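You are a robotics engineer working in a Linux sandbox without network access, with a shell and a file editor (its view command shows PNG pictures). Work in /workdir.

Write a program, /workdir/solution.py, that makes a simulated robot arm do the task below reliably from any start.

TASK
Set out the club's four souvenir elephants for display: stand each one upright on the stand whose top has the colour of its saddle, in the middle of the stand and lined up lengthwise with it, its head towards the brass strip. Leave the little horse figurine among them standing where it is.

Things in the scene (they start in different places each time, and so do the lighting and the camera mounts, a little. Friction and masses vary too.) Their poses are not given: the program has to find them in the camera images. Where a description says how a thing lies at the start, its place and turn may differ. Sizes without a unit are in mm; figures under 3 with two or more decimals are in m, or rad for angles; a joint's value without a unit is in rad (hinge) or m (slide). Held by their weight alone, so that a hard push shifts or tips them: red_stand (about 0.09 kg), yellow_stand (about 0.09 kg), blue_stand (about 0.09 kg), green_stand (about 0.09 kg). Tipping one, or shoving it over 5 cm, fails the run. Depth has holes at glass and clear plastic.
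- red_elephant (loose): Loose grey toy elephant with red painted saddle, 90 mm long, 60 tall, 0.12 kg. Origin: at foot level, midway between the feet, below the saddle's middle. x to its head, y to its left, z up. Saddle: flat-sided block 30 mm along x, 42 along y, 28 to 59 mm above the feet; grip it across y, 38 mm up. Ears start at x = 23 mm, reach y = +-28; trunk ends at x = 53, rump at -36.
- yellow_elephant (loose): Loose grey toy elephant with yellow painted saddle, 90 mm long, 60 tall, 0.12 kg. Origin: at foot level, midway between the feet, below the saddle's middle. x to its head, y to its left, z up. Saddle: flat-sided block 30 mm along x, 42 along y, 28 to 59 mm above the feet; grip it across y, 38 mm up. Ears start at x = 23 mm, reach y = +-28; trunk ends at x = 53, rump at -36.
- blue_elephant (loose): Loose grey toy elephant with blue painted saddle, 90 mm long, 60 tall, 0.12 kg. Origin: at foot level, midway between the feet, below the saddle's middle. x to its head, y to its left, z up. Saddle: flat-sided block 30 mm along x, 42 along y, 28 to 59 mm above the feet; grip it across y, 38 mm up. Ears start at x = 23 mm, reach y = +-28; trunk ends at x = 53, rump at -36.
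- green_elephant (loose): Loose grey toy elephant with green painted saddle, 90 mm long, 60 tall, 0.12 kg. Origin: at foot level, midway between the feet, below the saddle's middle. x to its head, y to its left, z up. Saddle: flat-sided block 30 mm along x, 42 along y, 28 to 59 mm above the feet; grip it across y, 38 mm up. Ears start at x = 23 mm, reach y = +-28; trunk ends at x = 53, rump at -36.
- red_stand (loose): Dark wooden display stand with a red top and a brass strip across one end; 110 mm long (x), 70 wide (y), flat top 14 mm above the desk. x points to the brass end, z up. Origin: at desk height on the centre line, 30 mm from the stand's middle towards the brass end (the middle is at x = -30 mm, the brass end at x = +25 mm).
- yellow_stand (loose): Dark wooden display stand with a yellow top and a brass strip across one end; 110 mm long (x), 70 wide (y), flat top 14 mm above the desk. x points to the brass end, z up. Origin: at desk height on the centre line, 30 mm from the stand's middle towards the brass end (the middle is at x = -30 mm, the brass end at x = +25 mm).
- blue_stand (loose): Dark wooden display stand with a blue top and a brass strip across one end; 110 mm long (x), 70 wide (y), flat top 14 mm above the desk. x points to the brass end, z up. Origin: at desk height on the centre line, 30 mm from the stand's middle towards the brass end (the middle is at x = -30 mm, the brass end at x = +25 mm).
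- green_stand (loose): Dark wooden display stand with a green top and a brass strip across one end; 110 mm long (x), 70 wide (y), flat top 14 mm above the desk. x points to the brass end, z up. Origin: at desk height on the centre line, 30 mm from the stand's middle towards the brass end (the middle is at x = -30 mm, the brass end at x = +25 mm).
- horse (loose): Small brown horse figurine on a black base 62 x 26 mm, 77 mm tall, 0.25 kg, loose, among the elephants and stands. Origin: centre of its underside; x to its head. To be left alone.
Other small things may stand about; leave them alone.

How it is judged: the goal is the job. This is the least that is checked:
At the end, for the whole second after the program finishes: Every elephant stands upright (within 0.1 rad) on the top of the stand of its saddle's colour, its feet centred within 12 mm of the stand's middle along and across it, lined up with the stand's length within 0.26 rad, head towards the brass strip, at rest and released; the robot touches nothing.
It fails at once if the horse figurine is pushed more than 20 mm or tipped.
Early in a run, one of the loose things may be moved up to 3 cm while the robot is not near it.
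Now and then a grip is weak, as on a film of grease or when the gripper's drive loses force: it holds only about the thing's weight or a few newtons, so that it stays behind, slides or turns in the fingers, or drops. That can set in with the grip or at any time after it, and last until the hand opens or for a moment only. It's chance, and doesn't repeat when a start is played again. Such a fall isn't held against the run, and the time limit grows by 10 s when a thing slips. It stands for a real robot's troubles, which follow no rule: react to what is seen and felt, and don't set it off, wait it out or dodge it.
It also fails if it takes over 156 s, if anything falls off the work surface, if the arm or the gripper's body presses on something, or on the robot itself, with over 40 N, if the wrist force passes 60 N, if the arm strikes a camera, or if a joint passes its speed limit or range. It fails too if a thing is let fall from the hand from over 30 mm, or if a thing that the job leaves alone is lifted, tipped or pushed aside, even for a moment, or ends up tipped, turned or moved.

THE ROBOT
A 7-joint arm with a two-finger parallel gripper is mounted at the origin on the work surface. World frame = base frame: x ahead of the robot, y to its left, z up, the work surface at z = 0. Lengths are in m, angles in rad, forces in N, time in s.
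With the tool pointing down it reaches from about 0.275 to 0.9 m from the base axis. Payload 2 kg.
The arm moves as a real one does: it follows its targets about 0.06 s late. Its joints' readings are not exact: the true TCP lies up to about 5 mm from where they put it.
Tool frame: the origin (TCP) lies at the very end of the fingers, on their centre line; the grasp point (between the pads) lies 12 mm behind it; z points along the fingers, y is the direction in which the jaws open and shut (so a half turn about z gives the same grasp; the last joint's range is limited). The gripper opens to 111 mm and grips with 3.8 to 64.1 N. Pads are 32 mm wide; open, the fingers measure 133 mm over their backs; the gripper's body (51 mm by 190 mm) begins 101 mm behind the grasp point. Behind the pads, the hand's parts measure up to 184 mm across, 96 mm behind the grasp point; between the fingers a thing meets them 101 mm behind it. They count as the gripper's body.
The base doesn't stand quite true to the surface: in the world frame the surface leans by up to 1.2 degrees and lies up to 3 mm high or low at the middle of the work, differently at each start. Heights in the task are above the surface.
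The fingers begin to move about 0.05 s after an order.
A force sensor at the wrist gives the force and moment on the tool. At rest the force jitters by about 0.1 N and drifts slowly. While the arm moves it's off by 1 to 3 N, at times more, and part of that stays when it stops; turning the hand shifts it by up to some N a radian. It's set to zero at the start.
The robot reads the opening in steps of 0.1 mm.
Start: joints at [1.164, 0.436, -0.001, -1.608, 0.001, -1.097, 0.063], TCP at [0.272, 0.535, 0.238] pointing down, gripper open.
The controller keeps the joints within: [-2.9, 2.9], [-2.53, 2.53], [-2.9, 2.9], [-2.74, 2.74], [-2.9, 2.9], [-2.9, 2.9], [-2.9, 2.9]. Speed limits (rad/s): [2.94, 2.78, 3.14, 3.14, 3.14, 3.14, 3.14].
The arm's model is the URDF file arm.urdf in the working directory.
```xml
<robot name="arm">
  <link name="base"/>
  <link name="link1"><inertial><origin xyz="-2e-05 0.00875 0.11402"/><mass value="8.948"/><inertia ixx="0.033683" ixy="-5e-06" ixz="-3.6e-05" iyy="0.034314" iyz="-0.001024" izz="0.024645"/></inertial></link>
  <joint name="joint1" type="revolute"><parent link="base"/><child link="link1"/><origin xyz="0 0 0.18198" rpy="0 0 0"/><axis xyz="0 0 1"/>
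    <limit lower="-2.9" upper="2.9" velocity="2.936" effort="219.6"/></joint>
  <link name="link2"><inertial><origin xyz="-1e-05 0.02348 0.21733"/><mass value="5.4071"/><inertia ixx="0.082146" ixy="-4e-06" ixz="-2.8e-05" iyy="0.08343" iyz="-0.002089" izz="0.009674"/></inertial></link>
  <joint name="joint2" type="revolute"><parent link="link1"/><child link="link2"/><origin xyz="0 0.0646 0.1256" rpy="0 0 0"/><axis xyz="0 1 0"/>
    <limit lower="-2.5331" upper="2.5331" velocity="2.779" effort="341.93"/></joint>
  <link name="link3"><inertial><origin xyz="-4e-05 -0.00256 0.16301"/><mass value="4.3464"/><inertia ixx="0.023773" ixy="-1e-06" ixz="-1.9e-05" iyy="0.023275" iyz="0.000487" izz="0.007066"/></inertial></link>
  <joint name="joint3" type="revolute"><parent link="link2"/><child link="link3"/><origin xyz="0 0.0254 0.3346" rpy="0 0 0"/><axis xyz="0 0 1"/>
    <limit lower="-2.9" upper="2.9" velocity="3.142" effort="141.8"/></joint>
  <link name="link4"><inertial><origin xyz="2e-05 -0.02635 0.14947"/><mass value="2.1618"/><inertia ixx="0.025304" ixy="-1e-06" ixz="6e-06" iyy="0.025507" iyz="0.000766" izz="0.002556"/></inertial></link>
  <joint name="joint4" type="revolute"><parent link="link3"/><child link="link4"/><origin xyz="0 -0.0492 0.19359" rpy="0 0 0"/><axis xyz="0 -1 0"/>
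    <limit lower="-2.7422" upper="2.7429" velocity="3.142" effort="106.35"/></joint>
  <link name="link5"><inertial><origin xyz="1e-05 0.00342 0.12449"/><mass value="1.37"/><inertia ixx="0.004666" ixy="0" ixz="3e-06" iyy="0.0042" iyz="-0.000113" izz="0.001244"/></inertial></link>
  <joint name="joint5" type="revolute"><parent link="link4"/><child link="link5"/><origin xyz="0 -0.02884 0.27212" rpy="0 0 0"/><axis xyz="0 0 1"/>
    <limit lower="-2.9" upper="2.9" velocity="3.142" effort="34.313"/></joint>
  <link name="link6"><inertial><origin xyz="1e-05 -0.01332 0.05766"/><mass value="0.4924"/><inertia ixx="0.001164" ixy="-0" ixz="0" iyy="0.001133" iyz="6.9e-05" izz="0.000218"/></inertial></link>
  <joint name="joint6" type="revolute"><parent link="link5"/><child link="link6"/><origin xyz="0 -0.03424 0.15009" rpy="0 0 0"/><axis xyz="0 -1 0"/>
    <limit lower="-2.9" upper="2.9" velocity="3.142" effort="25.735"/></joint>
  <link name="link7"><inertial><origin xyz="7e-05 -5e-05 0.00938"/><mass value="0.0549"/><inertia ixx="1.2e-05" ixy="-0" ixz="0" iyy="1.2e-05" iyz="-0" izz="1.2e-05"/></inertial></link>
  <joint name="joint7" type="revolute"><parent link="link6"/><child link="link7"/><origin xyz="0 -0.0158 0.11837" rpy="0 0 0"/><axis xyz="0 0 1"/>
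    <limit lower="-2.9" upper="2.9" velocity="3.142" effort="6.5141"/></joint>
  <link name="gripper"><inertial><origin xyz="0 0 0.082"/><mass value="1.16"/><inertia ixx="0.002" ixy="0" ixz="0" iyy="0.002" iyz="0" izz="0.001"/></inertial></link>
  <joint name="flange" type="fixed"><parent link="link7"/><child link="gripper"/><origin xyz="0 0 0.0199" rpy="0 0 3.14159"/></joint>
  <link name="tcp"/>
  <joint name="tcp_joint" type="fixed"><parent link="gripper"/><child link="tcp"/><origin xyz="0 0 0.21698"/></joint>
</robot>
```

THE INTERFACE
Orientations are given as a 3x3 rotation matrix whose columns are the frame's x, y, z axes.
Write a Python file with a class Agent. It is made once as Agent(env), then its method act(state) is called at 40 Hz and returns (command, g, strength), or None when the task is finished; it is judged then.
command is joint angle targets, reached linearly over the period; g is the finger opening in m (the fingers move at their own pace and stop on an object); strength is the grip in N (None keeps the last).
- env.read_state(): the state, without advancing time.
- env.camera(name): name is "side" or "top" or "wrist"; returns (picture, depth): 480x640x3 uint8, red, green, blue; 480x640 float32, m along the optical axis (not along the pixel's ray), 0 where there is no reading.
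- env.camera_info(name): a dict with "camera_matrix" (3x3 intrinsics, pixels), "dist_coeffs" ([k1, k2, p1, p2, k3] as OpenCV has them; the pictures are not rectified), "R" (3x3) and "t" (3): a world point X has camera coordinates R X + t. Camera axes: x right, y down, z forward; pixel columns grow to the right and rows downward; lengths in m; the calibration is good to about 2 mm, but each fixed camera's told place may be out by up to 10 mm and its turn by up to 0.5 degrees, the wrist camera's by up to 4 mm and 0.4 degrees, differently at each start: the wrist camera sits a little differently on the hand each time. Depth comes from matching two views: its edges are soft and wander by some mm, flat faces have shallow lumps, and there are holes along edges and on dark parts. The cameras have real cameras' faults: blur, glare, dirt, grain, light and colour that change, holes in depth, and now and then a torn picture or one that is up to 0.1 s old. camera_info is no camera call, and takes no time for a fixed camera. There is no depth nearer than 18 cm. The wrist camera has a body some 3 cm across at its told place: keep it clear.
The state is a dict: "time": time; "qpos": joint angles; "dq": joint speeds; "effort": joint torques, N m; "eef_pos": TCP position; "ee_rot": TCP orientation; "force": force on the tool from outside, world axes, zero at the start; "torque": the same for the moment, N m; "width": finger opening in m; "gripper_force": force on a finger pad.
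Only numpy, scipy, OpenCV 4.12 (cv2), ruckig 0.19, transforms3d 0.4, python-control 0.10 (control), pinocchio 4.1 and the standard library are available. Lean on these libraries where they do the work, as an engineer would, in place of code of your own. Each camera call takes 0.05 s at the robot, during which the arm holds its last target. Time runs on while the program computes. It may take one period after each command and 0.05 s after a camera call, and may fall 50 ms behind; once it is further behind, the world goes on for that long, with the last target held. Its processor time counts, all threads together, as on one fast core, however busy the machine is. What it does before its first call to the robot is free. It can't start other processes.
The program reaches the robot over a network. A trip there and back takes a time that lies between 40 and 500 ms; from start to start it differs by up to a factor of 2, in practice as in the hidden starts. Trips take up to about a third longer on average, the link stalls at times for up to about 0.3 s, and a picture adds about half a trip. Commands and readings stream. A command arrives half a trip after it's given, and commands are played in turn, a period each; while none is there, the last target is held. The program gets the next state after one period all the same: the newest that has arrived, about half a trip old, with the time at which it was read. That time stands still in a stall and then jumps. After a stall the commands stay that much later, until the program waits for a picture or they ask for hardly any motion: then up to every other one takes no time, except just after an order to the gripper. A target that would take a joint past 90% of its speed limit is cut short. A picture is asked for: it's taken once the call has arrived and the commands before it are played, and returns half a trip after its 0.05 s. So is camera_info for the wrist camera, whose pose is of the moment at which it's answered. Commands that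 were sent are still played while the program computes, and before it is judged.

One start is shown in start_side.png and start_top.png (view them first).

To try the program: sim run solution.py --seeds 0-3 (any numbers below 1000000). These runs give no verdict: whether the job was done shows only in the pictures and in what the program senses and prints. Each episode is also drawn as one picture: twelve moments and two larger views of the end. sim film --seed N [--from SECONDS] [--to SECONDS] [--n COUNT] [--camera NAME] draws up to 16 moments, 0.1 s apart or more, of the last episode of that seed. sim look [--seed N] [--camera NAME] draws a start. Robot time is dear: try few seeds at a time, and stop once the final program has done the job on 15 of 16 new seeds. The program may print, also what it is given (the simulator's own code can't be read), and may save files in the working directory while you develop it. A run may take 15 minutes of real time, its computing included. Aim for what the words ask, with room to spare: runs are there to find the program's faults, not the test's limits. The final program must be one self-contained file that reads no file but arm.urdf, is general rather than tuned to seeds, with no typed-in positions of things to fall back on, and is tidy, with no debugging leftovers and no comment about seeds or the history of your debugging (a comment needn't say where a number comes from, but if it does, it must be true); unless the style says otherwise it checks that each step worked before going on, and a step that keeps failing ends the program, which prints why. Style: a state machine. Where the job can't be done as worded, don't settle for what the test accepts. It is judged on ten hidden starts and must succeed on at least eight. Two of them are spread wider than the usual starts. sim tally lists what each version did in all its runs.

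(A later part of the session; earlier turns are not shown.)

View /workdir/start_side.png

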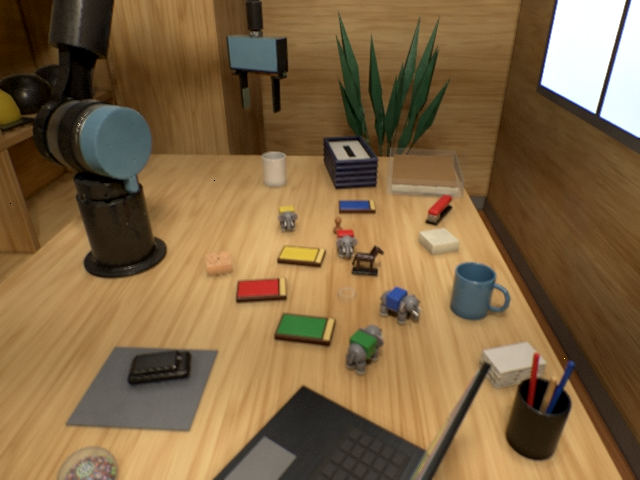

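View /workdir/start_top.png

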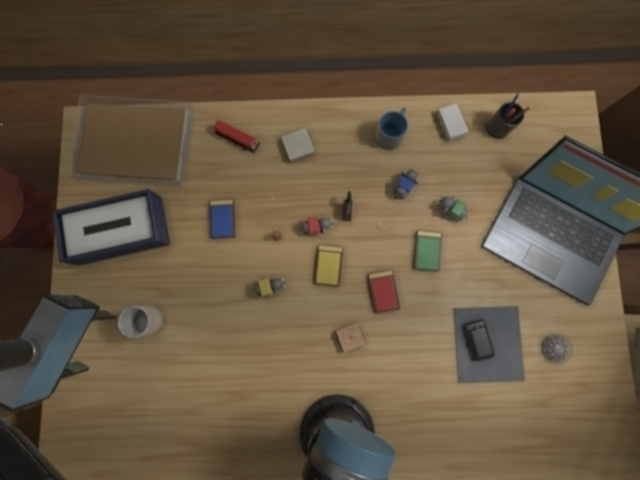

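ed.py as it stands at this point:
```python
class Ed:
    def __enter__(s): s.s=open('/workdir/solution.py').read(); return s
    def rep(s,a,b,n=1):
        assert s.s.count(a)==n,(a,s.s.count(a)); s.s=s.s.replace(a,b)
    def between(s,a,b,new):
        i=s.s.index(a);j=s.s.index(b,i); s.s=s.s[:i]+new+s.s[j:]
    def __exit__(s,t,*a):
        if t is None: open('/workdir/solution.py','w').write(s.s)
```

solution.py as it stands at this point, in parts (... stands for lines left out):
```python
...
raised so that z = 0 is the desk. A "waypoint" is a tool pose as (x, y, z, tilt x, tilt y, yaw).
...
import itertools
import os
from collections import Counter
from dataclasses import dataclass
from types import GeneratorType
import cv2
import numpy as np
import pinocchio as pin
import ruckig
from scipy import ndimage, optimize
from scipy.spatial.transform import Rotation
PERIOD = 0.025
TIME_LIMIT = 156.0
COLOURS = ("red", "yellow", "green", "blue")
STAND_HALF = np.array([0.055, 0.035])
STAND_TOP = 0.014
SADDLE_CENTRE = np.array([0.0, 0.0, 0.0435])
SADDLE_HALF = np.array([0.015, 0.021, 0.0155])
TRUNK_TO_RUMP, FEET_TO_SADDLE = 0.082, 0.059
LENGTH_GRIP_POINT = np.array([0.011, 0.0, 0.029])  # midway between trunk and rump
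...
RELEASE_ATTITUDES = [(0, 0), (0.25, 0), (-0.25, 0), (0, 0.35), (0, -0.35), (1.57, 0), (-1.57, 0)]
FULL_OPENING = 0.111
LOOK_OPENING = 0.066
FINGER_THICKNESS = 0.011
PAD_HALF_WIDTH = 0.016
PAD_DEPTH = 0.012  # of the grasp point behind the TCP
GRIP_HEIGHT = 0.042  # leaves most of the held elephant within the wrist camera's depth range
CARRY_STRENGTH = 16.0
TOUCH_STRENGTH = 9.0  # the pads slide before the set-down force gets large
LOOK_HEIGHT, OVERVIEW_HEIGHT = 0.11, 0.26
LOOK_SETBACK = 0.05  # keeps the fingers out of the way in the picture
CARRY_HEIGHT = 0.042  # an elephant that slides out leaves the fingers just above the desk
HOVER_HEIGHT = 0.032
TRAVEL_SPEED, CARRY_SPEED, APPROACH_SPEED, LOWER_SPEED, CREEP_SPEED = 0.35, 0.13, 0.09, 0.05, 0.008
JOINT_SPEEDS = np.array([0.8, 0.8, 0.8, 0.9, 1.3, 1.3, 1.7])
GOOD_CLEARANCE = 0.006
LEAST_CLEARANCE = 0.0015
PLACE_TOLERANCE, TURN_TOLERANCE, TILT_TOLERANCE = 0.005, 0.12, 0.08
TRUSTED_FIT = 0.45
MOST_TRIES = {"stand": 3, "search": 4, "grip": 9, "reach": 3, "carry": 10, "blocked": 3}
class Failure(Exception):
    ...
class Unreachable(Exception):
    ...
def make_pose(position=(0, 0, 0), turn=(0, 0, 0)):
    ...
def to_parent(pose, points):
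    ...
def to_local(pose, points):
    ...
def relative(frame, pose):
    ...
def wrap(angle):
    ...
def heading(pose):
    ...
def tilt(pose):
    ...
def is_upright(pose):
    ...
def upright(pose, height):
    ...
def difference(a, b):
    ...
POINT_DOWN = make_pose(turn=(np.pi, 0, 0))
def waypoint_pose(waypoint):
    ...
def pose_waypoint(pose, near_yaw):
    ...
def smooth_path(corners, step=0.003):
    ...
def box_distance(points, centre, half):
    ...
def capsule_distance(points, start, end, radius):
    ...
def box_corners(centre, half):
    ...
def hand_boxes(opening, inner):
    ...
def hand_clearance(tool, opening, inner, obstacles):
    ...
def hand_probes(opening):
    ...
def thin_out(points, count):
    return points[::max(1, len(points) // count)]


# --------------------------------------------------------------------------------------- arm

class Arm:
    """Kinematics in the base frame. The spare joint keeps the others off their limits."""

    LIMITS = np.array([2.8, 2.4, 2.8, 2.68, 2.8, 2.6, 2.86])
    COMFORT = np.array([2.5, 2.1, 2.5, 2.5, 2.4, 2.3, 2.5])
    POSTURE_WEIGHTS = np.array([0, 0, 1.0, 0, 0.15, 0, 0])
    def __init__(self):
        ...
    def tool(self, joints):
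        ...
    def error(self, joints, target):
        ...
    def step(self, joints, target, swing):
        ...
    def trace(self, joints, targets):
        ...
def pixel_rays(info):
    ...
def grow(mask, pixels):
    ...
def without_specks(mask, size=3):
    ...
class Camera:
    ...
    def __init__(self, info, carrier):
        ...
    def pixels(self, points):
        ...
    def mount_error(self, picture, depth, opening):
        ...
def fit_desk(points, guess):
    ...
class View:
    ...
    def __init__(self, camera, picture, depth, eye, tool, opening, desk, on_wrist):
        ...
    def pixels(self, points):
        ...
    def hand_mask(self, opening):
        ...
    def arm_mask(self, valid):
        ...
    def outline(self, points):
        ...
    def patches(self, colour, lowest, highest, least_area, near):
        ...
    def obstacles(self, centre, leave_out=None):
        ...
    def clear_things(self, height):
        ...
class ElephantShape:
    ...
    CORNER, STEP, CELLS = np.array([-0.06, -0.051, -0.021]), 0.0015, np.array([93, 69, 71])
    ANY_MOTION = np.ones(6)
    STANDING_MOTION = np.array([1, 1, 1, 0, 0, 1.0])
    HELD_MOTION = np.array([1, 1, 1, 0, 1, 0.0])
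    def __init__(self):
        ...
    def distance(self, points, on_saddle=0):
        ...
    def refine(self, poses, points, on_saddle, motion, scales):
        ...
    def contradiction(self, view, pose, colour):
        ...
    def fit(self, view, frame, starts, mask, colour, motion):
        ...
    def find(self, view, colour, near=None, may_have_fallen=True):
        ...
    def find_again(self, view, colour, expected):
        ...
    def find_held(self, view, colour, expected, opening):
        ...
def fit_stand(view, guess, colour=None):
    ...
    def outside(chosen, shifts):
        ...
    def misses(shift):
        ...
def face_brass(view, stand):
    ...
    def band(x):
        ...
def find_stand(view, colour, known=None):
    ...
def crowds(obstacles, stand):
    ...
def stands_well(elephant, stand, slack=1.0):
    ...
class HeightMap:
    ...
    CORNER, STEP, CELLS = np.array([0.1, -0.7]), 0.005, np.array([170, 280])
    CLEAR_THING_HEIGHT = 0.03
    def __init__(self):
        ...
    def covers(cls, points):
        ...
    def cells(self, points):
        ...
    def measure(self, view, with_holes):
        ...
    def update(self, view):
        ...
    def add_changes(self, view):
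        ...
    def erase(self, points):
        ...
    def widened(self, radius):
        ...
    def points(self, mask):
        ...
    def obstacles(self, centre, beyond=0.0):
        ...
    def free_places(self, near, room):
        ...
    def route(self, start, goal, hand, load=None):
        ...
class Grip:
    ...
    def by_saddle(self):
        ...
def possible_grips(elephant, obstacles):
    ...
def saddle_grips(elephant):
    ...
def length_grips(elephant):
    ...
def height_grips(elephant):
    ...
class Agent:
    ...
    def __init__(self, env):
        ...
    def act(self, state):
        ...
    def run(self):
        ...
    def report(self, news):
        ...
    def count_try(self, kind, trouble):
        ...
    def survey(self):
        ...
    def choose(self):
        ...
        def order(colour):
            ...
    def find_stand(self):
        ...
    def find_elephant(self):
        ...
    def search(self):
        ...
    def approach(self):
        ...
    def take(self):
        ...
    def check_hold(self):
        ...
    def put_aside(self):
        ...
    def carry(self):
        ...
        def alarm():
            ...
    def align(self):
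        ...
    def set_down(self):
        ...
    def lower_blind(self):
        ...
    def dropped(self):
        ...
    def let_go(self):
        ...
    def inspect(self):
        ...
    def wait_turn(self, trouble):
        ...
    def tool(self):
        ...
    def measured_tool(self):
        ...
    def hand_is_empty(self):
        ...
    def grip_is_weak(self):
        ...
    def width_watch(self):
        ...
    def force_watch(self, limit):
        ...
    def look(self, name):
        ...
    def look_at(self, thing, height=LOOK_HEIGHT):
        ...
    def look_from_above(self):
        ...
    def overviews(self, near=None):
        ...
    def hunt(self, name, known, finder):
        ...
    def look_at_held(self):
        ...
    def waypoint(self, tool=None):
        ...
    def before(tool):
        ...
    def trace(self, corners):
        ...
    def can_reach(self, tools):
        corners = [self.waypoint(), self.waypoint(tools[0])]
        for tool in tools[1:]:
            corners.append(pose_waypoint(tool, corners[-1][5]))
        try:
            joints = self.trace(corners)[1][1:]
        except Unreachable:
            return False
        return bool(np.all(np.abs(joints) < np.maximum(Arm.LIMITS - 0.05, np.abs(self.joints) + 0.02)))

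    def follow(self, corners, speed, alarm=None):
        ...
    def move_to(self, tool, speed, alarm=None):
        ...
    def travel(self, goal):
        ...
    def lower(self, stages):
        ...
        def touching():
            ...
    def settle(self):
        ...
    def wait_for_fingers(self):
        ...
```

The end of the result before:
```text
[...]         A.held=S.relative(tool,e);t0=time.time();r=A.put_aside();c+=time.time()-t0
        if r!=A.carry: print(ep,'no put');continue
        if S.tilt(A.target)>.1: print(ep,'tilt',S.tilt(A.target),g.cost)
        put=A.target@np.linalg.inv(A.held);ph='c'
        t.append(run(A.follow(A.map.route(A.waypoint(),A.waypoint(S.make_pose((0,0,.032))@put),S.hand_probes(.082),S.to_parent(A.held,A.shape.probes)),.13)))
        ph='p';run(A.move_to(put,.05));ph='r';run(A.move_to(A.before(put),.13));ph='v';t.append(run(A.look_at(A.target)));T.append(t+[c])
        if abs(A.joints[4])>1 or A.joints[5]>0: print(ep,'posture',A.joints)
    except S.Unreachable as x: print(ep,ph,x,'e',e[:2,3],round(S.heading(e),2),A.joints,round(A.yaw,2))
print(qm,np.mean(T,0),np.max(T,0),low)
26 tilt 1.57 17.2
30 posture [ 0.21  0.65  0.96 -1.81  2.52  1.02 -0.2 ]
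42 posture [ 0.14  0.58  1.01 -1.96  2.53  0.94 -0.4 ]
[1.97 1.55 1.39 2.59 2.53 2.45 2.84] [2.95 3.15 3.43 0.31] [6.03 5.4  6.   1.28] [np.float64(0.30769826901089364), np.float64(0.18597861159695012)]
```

```bash
cd /workdir && nproc && python - <<'E'
from ed import Ed
with Ed() as e:
    e.rep('''        return bool(np.all(np.abs(joints) < np.maximum(Arm.LIMITS - 0.05, np.abs(self.joints) + 0.02)))
''','''        limits = np.maximum(Arm.LIMITS - 0.05, np.abs(self.joints) + 0.02)
        flips_wrist = np.abs(joints[:, 4]).max() > max(2.0, abs(self.joints[4]) + 0.3)
        return bool(np.all(np.abs(joints) < limits)) and not flips_wrist
''')
E
for i in 1 2 3; do OMP_NUM_THREADS=1 OPENBLAS_NUM_THREADS=1 python kin2.py $i > k$i.txt & done; wait; tail -n 20 k1.txt k2.txt k3.txt
```

```text
4
==> k1.txt <==
26 tilt 1.57 17.2
30 posture [ 0.21  0.65  0.96 -1.81  2.52  1.02 -0.2 ]
35 posture [-1.3   0.63  0.97 -1.86  2.52  0.99 -0.55]
42 posture [ 0.14  0.58  1.01 -1.96  2.53  0.94 -0.4 ]
[1.97 1.55 1.39 2.59 2.53 2.45 2.84] [2.94 3.15 3.38 0.31] [6.03 5.4  6.   1.37] [np.float64(0.30769826901089364), np.float64(0.18597861159695012)]

==> k2.txt <==
2 tilt 0.25000000000000067 14.4
25 posture [-1.59  0.57  1.01 -1.97  2.53  0.94 -0.15]
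41 tilt 0.25000000000000067 14.4
43 tilt 0.25000000000000067 14.4
[2.08 1.43 1.52 2.64 2.53 2.3  2.71] [3.1  3.18 3.31 0.26] [6.15 5.3  6.3  1.07] [np.float64(0.3400809044682648), np.float64(0.18585497772261564)]

==> k3.txt <==
0 tilt 0.25000000000000067 14.4
15 posture [-0.02  0.58  1.01 -1.96  2.53  0.94 -0.44]
21 tilt 1.57 17.2
22 tilt 0.2500000000000002 14.4
26 tilt 0.2500000000000002 14.4
32 posture [-1.07  0.52  1.06 -2.07  2.55  0.89 -0.26]
39 tilt 0.2500000000000002 14.4
40 posture [-0.44  0.54  1.03 -2.03  2.54  0.91 -0.32]
41 tilt 0.2499999999999993 14.4
[2.03 1.54 1.06 2.62 2.55 2.32 2.75] [2.86 3.05 3.18 0.37] [6.25 5.4  4.85 1.25] [np.float64(0.3192601493995681), np.float64(0.18712852064176064)]
```

```bash
cd /workdir && python - <<'E'
from ed import Ed
with Ed() as e:
    e.rep('''        flips_wrist = np.abs(joints[:, 4]).max() > max(2.0, abs(self.joints[4]) + 0.3)
''','''        flips_wrist = self.joints[5] < 0 < joints[:, 5].max()
''')
E
for i in 1 2 3; do OMP_NUM_THREADS=1 OPENBLAS_NUM_THREADS=1 python kin2.py $i > k$i.txt & done; wait; tail -n 20 k1.txt k2.txt k3.txt
```

```text
==> k1.txt <==
2 tilt 1.57 17.2
7 tilt 0.25000000000000067 14.4
14 tilt 0.25000000000000067 14.4
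17 tilt 0.2500000000000002 14.4
22 tilt 0.25000000000000067 14.4
26 tilt 1.57 17.2
27 tilt 1.57 17.2
37 tilt 0.2500000000000002 13.2
[1.98 1.61 1.02 2.58 2.18 2.51 2.84] [2.88 2.87 3.27 0.52] [6.03 5.4  6.   2.24] [np.float64(0.29175282582818424), np.float64(0.18626283198263732)]

==> k2.txt <==
2 tilt 1.57 17.2
6 tilt 0.2500000000000002 14.4
13 tilt 0.2500000000000002 14.4
17 tilt 1.57 17.2
18 tilt 1.57 17.2
43 tilt 1.57 17.2
[1.69 1.5  1.52 2.64 2.3  2.36 2.79] [2.99 2.87 3.37 0.44] [6.15 5.1  6.3  1.71] [np.float64(0.3400809044682648), np.float64(0.18723064168461678)]

==> k3.txt <==
0 tilt 1.57 17.2
7 tilt 0.2500000000000002 14.4
10 tilt 0.2500000000000002 14.4
14 tilt 1.57 17.2
16 tilt 0.2500000000000002 12.0
18 tilt 0.2500000000000002 14.4
21 tilt 1.57 17.2
22 tilt 1.57 17.2
27 tilt 1.57 17.2
31 tilt 0.25000000000000067 14.4
41 tilt 0.25000000000000067 14.4
47 r a pose is out of reach e [ 0.53 -0.41] -2.74 [-0.84  1.46  0.06 -0.46  0.49 -2.15  0.59] -1.33
49 tilt 1.57 17.2
[1.88 1.56 1.11 2.62 2.21 2.42 2.79] [2.76 2.54 2.96 0.72] [6.25 3.93 5.15 4.5 ] [np.float64(0.2997180202182619), np.float64(0.18523015426962375)]
```

```bash
cd /workdir && python - <<'E'
from ed import Ed
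with Ed() as e:
    e.rep('''        flips_wrist = self.joints[5] < 0 < joints[:, 5].max()
        return bool(np.all(np.abs(joints) < limits)) and not flips_wrist
''','''        return bool(np.all(np.abs(joints) < limits))
''')
E
sed 's/^rng=/S.Arm.POSTURE_WEIGHTS[4]=float(sys.argv[2])\nrng=/' kin2.py > kin3.py
for w in 0.5 1.5; do for i in 1 2 3; do OMP_NUM_THREADS=1 OPENBLAS_NUM_THREADS=1 python kin3.py $i $w > k$i.txt & done; wait; echo W $w; cat k1.txt k2.txt k3.txt; done
```

```text
W 0.5
26 tilt 1.57 17.2
[2.27 1.86 1.39 2.61 1.97 2.45 2.77] [2.91 3.11 3.48 0.33] [5.75 5.53 5.75 1.16] [np.float64(0.1475533351456718), np.float64(0.1859464314571976)]
2 tilt 0.25000000000000067 14.4
[2.09 1.44 1.52 2.64 1.72 2.3  2.73] [3.03 3.07 3.29 0.27] [6.12 4.28 5.88 1.1 ] [np.float64(0.3400792678779388), np.float64(0.18569483302807613)]
0 tilt 0.2500000000000002 14.4
21 tilt 1.57 17.2
22 tilt 0.25000000000000067 14.4
32 posture [-1.13  0.57  1.18 -2.08  2.48  0.94 -0.17]
40 posture [-0.5   0.59  1.15 -2.03  2.47  0.96 -0.24]
41 tilt 0.2500000000000002 14.4
[2.15 1.52 1.18 2.6  2.48 2.31 2.76] [2.83 2.94 3.1  0.35] [6.05 4.38 4.8  1.14] [np.float64(0.32551032219798814), np.float64(0.1872708467602207)]
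W 1.5
26 tilt 1.57 17.2
34 v a joint would come too near its limit e [0.67 0.19] -0.32 [ 0.4   1.74 -1.2   0.23  0.68 -2.29 -0.63] 1.08
[2.33 1.89 1.39 2.64 1.93 2.47 2.81] [2.88 3.13 3.37 0.32] [5.43 4.48 6.05 0.87] [np.float64(0.13802561466623936), np.float64(0.18585536659902546)]
2 tilt 0.2500000000000002 14.4
[2.1  1.55 1.52 2.63 1.36 2.3  2.73] [2.97 3.21 3.24 0.27] [6.1  4.12 5.2  1.18] [np.float64(0.34007016750078606), np.float64(0.18057972435523809)]
0 tilt 0.2500000000000002 14.4
21 tilt 1.57 17.2
22 tilt 0.2499999999999993 14.4
41 b a pose is out of reach e [ 0.72 -0.22] -2.22 [-0.18  0.84 -0.   -1.21  0.   -1.09  2.04] -2.22
[2.16 1.51 0.95 2.61 0.86 2.29 2.79] [2.76 2.99 3.01 0.38] [5.55 4.17 4.67 1.4 ] [np.float64(0.3360552268492621), np.float64(0.1876187982567018)]
```

```bash
cd /workdir && sed -i 's/POSTURE_WEIGHTS = np.array(\[0, 0, 1.0, 0, 0.15, 0, 0\])/POSTURE_WEIGHTS = np.array([0, 0, 1.0, 0, 0.45, 0, 0])/' solution.py && OMP_NUM_THREADS=1 python kin.py 1 | tail -5; mkdir -p oldlogs; mv logs/* oldlogs/; cat solution.py devtail.py > dev.py; sim run dev.py --seeds 506,511,523 > a.txt 2>&1; cut -c1-200 a.txt
```

```text
1.701458463383485 [1.29 1.13 0.94 2.61 0.72 1.3  2.82] [2.55 3.13 1.09 0.98 0.73 3.88 0.85 0.85 1.04] [4.75 5.7  1.25 1.05 0.83 7.48 0.85 0.88 1.18]
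seed 506: ran (89.1 s, 1.73 s of it while the program computed)
  peaks (forces smoothed over 0.04 s; joint_speed as a share of its limit): {'wrist_N': 18.1, 'joint_speed': 0.52}
  printed:
          0.0 survey 0.8s [-0.28, 0.64, 0.58, 0.0, 0.64, 0.59, 0.22] {'red': ([0.38, 0.295], 0.3, [0.477, -0.176], 0.23), 'yellow': ([0.602, -0.159], -2.83, [0.423, -0.006], 0.21), 'green': ([0.453, -
          0.8 choose 0.0s  
          0.8 find_stand 3.4s  
          4.2 find_elephant 3.3s [0.83, 0.84] clear 0.0068 cost 0.0 open 0.066 e [ 0.6069 -0.1544  0.0001] [-0.  0.  1.]
          7.5 approach 1.8s [0.8] 
          9.3 take 2.6s  held [-0.0001  0.      0.0299] pitch 0.000 w 0.0420
         11.9 check_hold 1.0s [0.82] held [ 0.0004 -0.0002  0.0304] pitch 0.001 w 0.0420
         12.8 carry 3.1s  zmax 0.084 q [ 0.09  0.41 -0.01 -2.19 -0.02 -0.55 -0.14]
         16.0 align 0.4s [0.8] held [ 0.0003 -0.0003  0.0302] pitch 0.004 w 0.0420
         16.4 set_down 3.8s  err [ 0.0007  0.0001 -0.0029] F [-1.9  1.8 16.2] desk [7.7, 1.3, 1.2, 1.3, 1.3, 1.3, 0.7]
         20.3 let_go 1.1s  
      22.7 s  yellow elephant placed: +0.6 mm along, -0.9 mm across, turned +0.01 rad
         21.4 find_elephant 1.3s [0.65, 0.64, 0.64] 
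         22.7 choose 0.0s  
         22.7 find_stand 2.2s  
         24.9 find_elephant 3.0s [0.79, 0.83] clear 0.0068 cost 0.0 open 0.066 e [0.3808 0.2988 0.0001] [0. 0. 1.]
         27.9 approach 1.7s [0.83] 
         29.6 take 2.6s  held [0.0001 0.     0.0302] pitch 0.000 w 0.0420
         32.2 check_hold 0.8s [0.8] held [-0.0003  0.0003  0.031 ] pitch 0.004 w 0.0420
         33.0 carry 5.1s  zmax 0.114 q [-0.26  0.5  -0.01 -1.99 -0.02 -0.64 -0.44]
         38.0 align 0.6s [0.71] held [-0.0003  0.0001  0.0309] pitch 0.001 w 0.0420
         38.6 set_down 3.7s  err [ 0.0001 -0.0001 -0.0015] F [-1.5  4.7 16.4] desk [5.0, 4.3, 3.6, 3.3, 3.3, 3.3, 3.5]
         42.3 let_go 1.1s  
      44.7 s  red elephant placed: +0.5 mm along, -0.8 mm across, turned -0.01 rad
         43.4 find_elephant 1.3s [0.82, 0.81] 
         44.7 choose 0.0s  
         44.7 find_stand 2.0s  
         46.8 find_elephant 2.1s [0.71, 0.71, 0.71] clear 0.0068 cost 0.0 open 0.066 e [0.6855 0.0875 0.0001] [-0.  0.  1.]
         48.9 approach 1.7s [0.66] 
         50.6 take 2.5s  held [0.0002 0.     0.0299] pitch -0.000 w 0.0420
         53.2 check_hold 0.8s [0.78] held [ 0.0003 -0.0001  0.0306] pitch -0.005 w 0.0420
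         54.0 carry 1.4s  zmax 0.081 q [ 0.09  0.63 -0.01 -1.74 -0.02 -0.77 -0.12]
         55.3 align 0.4s [0.78] held [ 0.0002 -0.      0.0306] pitch -0.002 w 0.0420
         55.8 set_down 3.4s  err [ 0.0003 -0.0005  0.0017] F [-3.1  1.7 16.8] desk [1.2, 0.2, -0.5, -0.8, -0.8, -1.0, -0.4]
         59.1 let_go 1.1s  
      61.6 s  blue elephant placed: +1.2 mm along, -0.6 mm across, turned -0.01 rad
         60.3 find_elephant 1.4s [0.63, 0.64, 0.64] 
         61.6 choose 0.0s  
         61.6 find_stand 2.0s  
         63.7 find_elephant 2.9s [0.86, 0.85] clear 0.0068 cost 0.0 open 0.066 e [ 0.4834 -0.3385  0.    ] [-0.  0.  1.]
         66.6 approach 1.6s [0.86] 
         68.2 take 2.6s  held [-0.0001  0.      0.03  ] pitch 0.000 w 0.0420
         70.8 check_hold 1.0s [0.84] held [ 0.0003 -0.0003  0.0308] pitch 0.002 w 0.0420
         71.8 carry 5.9s  zmax 0.098 q [ 0.42  0.53 -0.01 -1.96 -0.02 -0.66  0.29]
         77.7 align 0.5s [0.8] held [ 0.0005 -0.0003  0.0307] pitch -0.001 w 0.0420
         78.1 set_down 4.0s  err [ 0.0005  0.     -0.0021] F [-2.6  0.4 16.4] desk [-3.6, -2.3, -1.5, -1.8, -1.8, -1.8, -2.8]
         82.1 let_go 1.2s  
      84.8 s  green elephant placed: +0.4 mm along, -0.4 mm across, turned +0.00 rad
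         83.2 find_elephant 1.5s [0.81, 0.8] 
         84.8 choose 0.0s  
         84.8 inspect 2.7s [0.61, 0.66, 0.61, 0.6] 
      87.5 s  all four elephants stand on their stands
    log /workdir/logs/1799220975_18584.pkl
seed 511: ran (94.89 s, 1.7 s of it while the program computed)
  peaks (forces smoothed over 0.04 s; joint_speed as a share of its limit): {'wrist_N': 17.31, 'joint_speed': 0.5}
  printed:
          0.0 survey 0.9s [-0.33, 0.69, 0.57, -1.0, -0.95, 0.56, 0.55, 0.66, 0.59, -0.85] {'red': ([0.542, -0.014], 1.6, [0.466, -0.343], -0.29), 'yellow': ([0.449, 0.125], -1.78, [0.597, -0.169], 0.1
          0.9 choose 0.0s  
          0.9 find_stand 4.4s  
          5.3 find_elephant 3.1s [0.87, 0.87] clear 0.0068 cost 0.0 open 0.066 e [0.4468 0.1346 0.0001] [-0.  0.  1.]
          8.4 approach 1.5s [0.87] 
          9.9 take 2.6s  held [0.0001 0.     0.0302] pitch -0.000 w 0.0420
         12.5 check_hold 0.9s [0.87] held [ 0.0004 -0.0003  0.0306] pitch 0.003 w 0.0420
         13.4 carry 4.9s  zmax 0.092 q [-0.26  0.66  0.01 -1.7   0.02 -0.8  -0.4 ]
         18.3 align 0.6s [0.88] held [ 0.     -0.0004  0.0306] pitch 0.009 w 0.0420
         18.9 set_down 3.9s  err [ 0.0005 -0.0002 -0.0012] F [-2.2  3.1 16.7] desk [-5.6, -5.5, -6.5, -6.0, -6.0, -6.1, -5.8]
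         22.8 let_go 1.2s  
      25.4 s  yellow elephant placed: +0.9 mm along, -0.7 mm across, turned +0.01 rad
         23.9 find_elephant 1.5s [0.82, 0.81] 
         25.4 choose 0.0s  
         25.4 find_stand 2.1s  
         27.4 find_elephant 2.6s [0.84, 0.84] clear 0.0068 cost 0.0 open 0.066 e [ 0.5391 -0.0035  0.0001] [0. 0. 1.]
         30.0 approach 1.8s [0.85] 
         31.8 take 2.8s  held [-0.0001  0.      0.0301] pitch 0.000 w 0.0419
         34.6 check_hold 1.0s [0.87] held [-0.0006 -0.0003  0.0305] pitch -0.000 w 0.0419
         35.6 carry 3.6s  zmax 0.075 q [-0.58  0.61  0.01 -1.81  0.02 -0.74 -0.35]
         39.2 align 0.5s [0.84] held [-0.0007 -0.0003  0.0306] pitch 0.001 w 0.0419
         39.7 set_down 4.0s  err [ 0.0001 -0.0003 -0.0014] F [-1.3  3.7 16.7] desk [-7.5, -6.0, -9.3, -9.7, -9.7, -9.9, -6.4]
         43.7 let_go 1.1s  
      46.3 s  red elephant placed: +0.6 mm along, -0.3 mm across, turned -0.00 rad
         44.9 find_elephant 1.4s [0.82, 0.82] 
         46.3 choose 0.0s  
         46.3 find_stand 3.2s  
         49.5 find_elephant 2.5s [0.8, 0.83] clear 0.0068 cost 0.0 open 0.066 e [0.4451 0.0137 0.0001] [0. 0. 1.]
         52.0 approach 2.0s [0.84] 
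         54.0 take 2.6s  held [-0.      0.      0.0302] pitch 0.000 w 0.0420
         56.6 check_hold 0.9s [0.88] held [-0.0007 -0.0004  0.0308] pitch 0.001 w 0.0420
         57.5 carry 2.2s  zmax 0.087 q [ 0.51  0.51  0.01 -1.96  0.03 -0.66  0.6 ]
         59.8 align 0.5s [0.88] held [-0.001  -0.0004  0.0308] pitch 0.006 w 0.0420
         60.3 set_down 3.9s  err [ 0.0005  0.0002 -0.002 ] F [-1.3 -3.9 16.4] desk [1.7, 3.2, 4.6, 4.3, 4.3, 4.2, 2.9]
         64.2 let_go 1.2s  
      66.8 s  green elephant placed: +0.2 mm along, +0.6 mm across, turned +0.00 rad
         65.4 find_elephant 1.4s [0.83, 0.82] 
         66.8 choose 0.0s  
         66.8 find_stand 2.0s  
         68.7 find_elephant 3.7s [0.85, 0.84] clear 0.0068 cost 0.0 open 0.066 e [ 0.5861 -0.2944  0.0001] [0. 0. 1.]
         72.4 approach 1.8s [0.85] 
         74.2 take 2.5s  held [-0.0002  0.      0.0299] pitch 0.000 w 0.0419
         76.7 check_hold 0.8s [0.73] held [-0.0007 -0.0005  0.0302] pitch 0.004 w 0.0419
         77.5 carry 6.6s  zmax 0.131 q [ 0.53  0.71  0.01 -1.55  0.02 -0.87  0.74]
         84.1 align 0.6s [0.89] held [-0.0008 -0.0002  0.0302] pitch 0.005 w 0.0419
         84.7 set_down 3.7s  err [ 0.0002 -0.     -0.0004] F [-2.7 -2.8 17. ] desk [4.1, 2.8, 6.2, 6.0, 6.0, 5.9, 2.6]
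         88.3 let_go 1.1s  
      90.8 s  blue elephant placed: -0.0 mm along, +0.6 mm across, turned +0.00 rad
         89.5 find_elephant 1.3s [0.82, 0.83] 
         90.8 choose 0.0s  
         90.8 inspect 2.5s [0.7, 0.54, 0.52, 0.14, -0.49, 0.65, 0.75] 
      93.3 s  all four elephants stand on their stands
    log /workdir/logs/1799220994_18589.pkl
seed 523: ran (88.93 s, 1.43 s of it while the program computed)
  peaks (forces smoothed over 0.04 s; joint_speed as a share of its limit): {'wrist_N': 18.17, 'joint_speed': 0.51}
  printed:
          0.0 survey 1.9s [-0.31, 0.73, 0.74, 0.61, 0.62] {'red': ([0.657, 0.222], 1.59, [0.404, 0.189], 0.0), 'yellow': ([0.544, 0.391], 0.73, [0.305, 0.333], 0.01), 'green': ([0.608, -0.009], -2.27,
          1.9 choose 0.0s  
          1.9 find_stand 2.3s  
          4.2 find_elephant 2.4s [0.84, 0.83] clear 0.0068 cost 0.0 open 0.066 e [ 0.5411  0.3896 -0.    ] [0. 0. 1.]
          6.6 approach 1.6s [0.84] 
          8.2 take 2.5s  held [0.0002 0.     0.0299] pitch -0.000 w 0.0419
         10.7 check_hold 1.0s [0.88] held [-0.001  -0.0005  0.0306] pitch 0.009 w 0.0419
         11.7 carry 2.4s  zmax 0.085 q [ 0.91  0.42  0.   -2.16  0.01 -0.55  0.88]
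         14.1 align 0.5s [0.9] held [-0.0008 -0.0004  0.0306] pitch 0.007 w 0.0419
         14.6 set_down 3.9s  err [ 0.0002  0.     -0.002 ] F [ 0.1 -4.2 17.7] desk [2.1, 4.3, 3.1, 2.9, 2.9, 2.7, 4.1]
         18.5 let_go 1.2s  
      21.1 s  yellow elephant placed: +0.1 mm along, -0.2 mm across, turned +0.02 rad
         19.6 find_elephant 1.5s [0.85, 0.85] 
         21.1 choose 0.0s  
         21.1 find_stand 2.2s  
         23.3 find_elephant 2.8s [0.81, 0.82] clear 0.0068 cost 0.0 open 0.066 e [ 0.6514  0.2194 -0.0001] [0. 0. 1.]
         26.0 approach 1.9s [0.82] 
         27.9 take 2.8s  held [-0.0002  0.      0.03  ] pitch 0.000 w 0.0419
         30.6 check_hold 1.0s [0.88] held [-0.0006 -0.0004  0.0307] pitch 0.001 w 0.0419
         31.6 carry 3.0s  zmax 0.082 q [ 0.45  0.44  0.01 -2.12  0.02 -0.57  0.4 ]
         34.6 align 0.5s [0.89] held [-0.0008 -0.0003  0.0306] pitch 0.005 w 0.0419
         35.1 set_down 4.4s  err [ 0.0008  0.     -0.0039] F [-0.6 -4.1 17.6] desk [1.7, 2.4, 0.7, 0.4, 0.4, 0.2, 1.9]
         39.5 let_go 1.2s  
      42.2 s  red elephant placed: +0.4 mm along, -0.2 mm across, turned +0.01 rad
         40.7 find_elephant 1.5s [0.81, 0.81] 
         42.2 choose 0.0s  
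         42.2 find_stand 2.7s  
         44.9 find_elephant 3.2s [0.8, 0.79] clear 0.0068 cost 0.0 open 0.066 e [ 0.6027 -0.0135  0.    ] [-0.  0.  1.]
         48.0 approach 1.9s [0.85] 
         49.9 take 2.6s  held [-0.      0.      0.0299] pitch 0.000 w 0.0420
         52.6 check_hold 1.0s [0.88] held [-0.     -0.0005  0.0303] pitch 0.011 w 0.0420
         53.6 carry 2.7s  zmax 0.080 q [-0.35  0.45  0.01 -2.12  0.02 -0.57 -0.22]
         56.3 align 0.8s [0.88] held [-0.     -0.0006  0.0302] pitch 0.008 w 0.0420
         57.1 set_down 3.9s  err [ 0.0006 -0.0003 -0.0021] F [-0.8  2.8 16.9] desk [-2.4, -0.9, -3.3, -3.0, -3.0, -3.0, -1.4]
         60.9 let_go 1.1s  
      63.6 s  green elephant placed: +0.7 mm along, -0.9 mm across, turned +0.02 rad
         62.0 find_elephant 1.6s [0.81, 0.8] 
         63.6 choose 0.0s  
         63.6 find_stand 1.9s  
         65.6 find_elephant 2.3s [0.82, 0.82] clear 0.0068 cost 0.0 open 0.066 e [ 0.5929 -0.2665  0.0001] [-0.  0.  1.]
         67.9 approach 1.9s [0.84] 
         69.8 take 2.6s  held [-0.0003  0.      0.0303] pitch 0.001 w 0.0419
         72.4 check_hold 1.0s [0.88] held [-0.0007 -0.0004  0.0308] pitch 0.002 w 0.0419
         73.4 carry 2.2s  zmax 0.090 q [-0.58  0.5   0.   -2.02  0.01 -0.62 -0.58]
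         75.6 align 0.5s [0.89] held [-0.0009 -0.0003  0.0307] pitch 0.006 w 0.0419
         76.1 set_down 3.9s  err [ 0.0002 -0.0001 -0.0016] F [-1.2  3.  16.8] desk [-1.8, -1.7, -3.6, -4.0, -4.0, -4.1, -2.4]
         80.0 let_go 1.2s  
      82.7 s  blue elephant placed: +0.6 mm along, -0.9 mm across, turned +0.00 rad
         81.2 find_elephant 1.5s [0.84, 0.83] 
         82.7 choose 0.0s  
         82.7 inspect 4.7s [0.68, 0.67, 0.67, 0.56, 0.57] 
      87.3 s  all four elephants stand on their stands
    log /workdir/logs/1799220976_18588.pkl
seed 506 drawn, picture: /workdir/pics/film_19_506.png
seed 511 drawn, picture: /workdir/pics/film_19_511.png
seed 523 drawn, picture: /workdir/pics/film_19_523.png
3 run
```

View /workdir/pics/film_19_506.png

```bash
cd /workdir && awk 'length>116{print FILENAME": "FNR": "length": "$0}' solution.py; python -m pyflakes solution.py 2>&1 | head; python - <<'E'
import re,ast
s=open('solution.py').read()
t=ast.parse(s)
names=set()
for n in ast.walk(t):
    if isinstance(n,(ast.FunctionDef,ast.ClassDef)): names.add(n.name)
    if isinstance(n,ast.Name) and isinstance(n.ctx,ast.Store): names.add(n.id)
    if isinstance(n,ast.Attribute) and isinstance(n.ctx,ast.Store): names.add(n.attr)
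print([n for n in names if len(re.findall(r'\b'+n+r'\b',s))<2])
E
```

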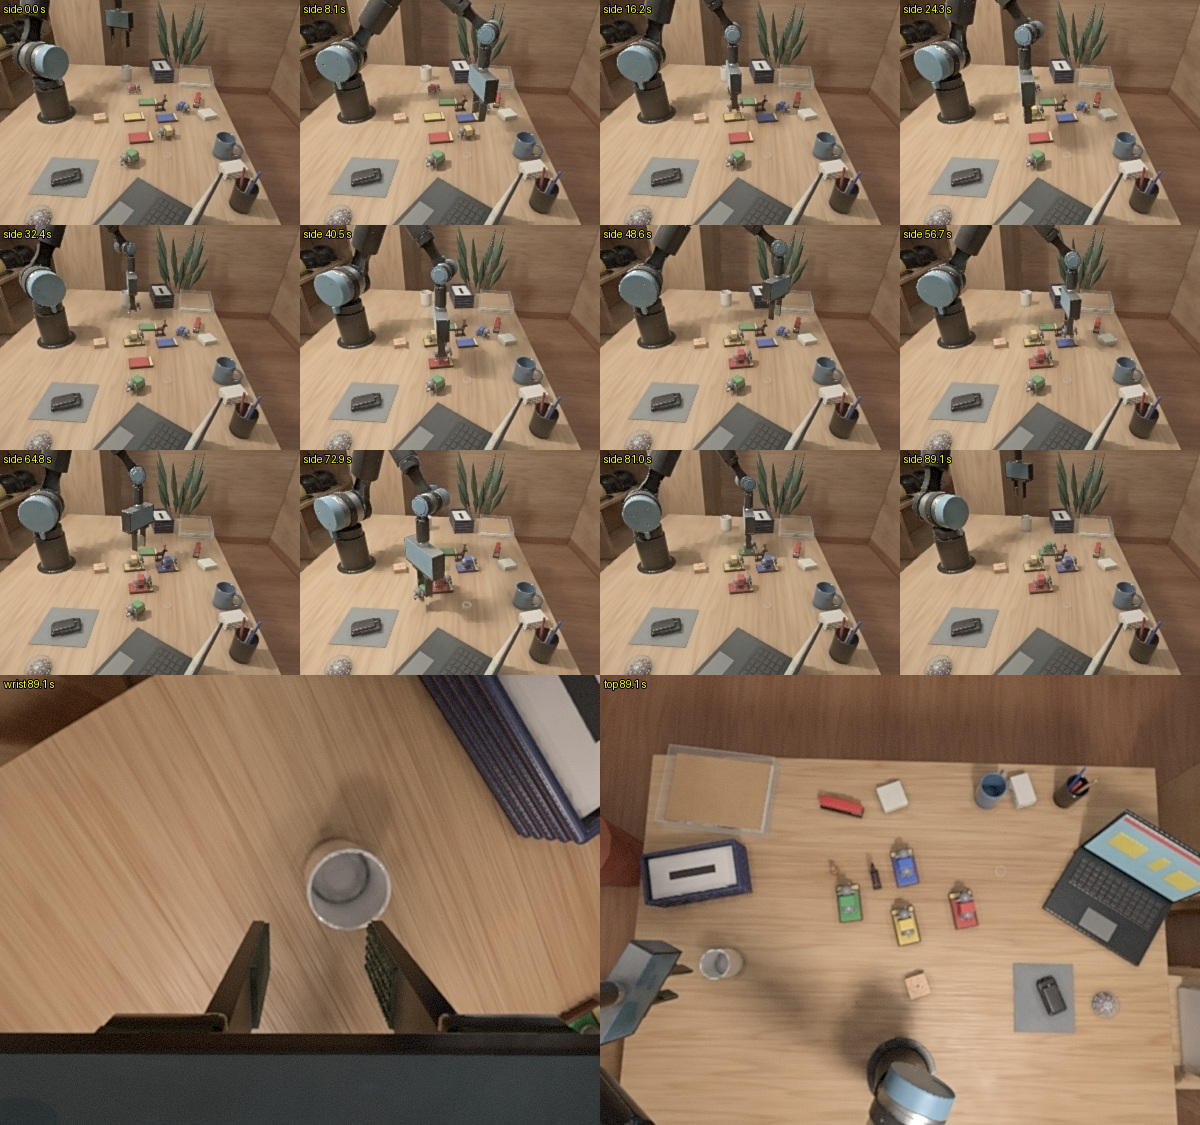

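```text
solution.py: 482: 117:         paints = {name: np.sum(saddle & mask[pixels]) / max(saddle.sum(), 10) for name, mask in view.painted.items()}
solution.py: 501: 120:         quality = support / max(1 - strangers, 0.7) - [self.contradiction(view, frame @ pose, colour) for pose in poses]
solution.py: 581: 118:     if seen < 60 or np.sum(inside & on_desk) > 0.1 * seen or np.sum(around & on_top) > 0.6 * np.sum(around & on_desk):
solution.py: 727: 122:             costs = np.sum(steps * (1 + 60 * beneath), axis=1) + 3 * beneath.max(axis=1) + (radius > 0.8).sum(axis=(1, 2))
solution.py: 775: 122:     for pitch, back, rise, gap in itertools.product((0, -0.4, 0.4), (0, 0.007, 0.014), (0, 0.008), (0.012, 0.008, 0.005)):
solution.py: 848: 117:                     step = self.lower_blind if self.opening == 0 and not self.hand_is_empty() else self.find_elephant
solution.py: 886: 117:             missing = [colour for colour in COLOURS if self.elephants[colour] is None or self.stands[colour] is None]
solution.py: 897: 123:             room = [difference(self.elephants[colour], self.stands[other])[0] for other in self.waiting if other != colour]
solution.py: 1001: 127:             self.report(f"{self.colour}: poor grip ({self.state['width'] * 1000:.0f} mm, {self.state['gripper_force']:.0f} N)")
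solution.py: 1054: 124:         route = self.map.route(self.waypoint(), goal, hand_probes(self.grip.width), to_parent(self.held, self.shape.probes))
solution.py: 1114: 117:             yield from self.follow(self.map.route(now, goal, hand_probes(self.grip.width), hanging), CARRY_SPEED / 2)
solution.py: 1285: 124:         shares = np.c_[np.linalg.norm(np.diff(path[:, :3], axis=0), axis=1) / speed, np.diff(joints, axis=0) / JOINT_SPEEDS]
['Agent', 'control_interface', 'target_position', 'max_velocity', 'max_acceleration', 'act']
```

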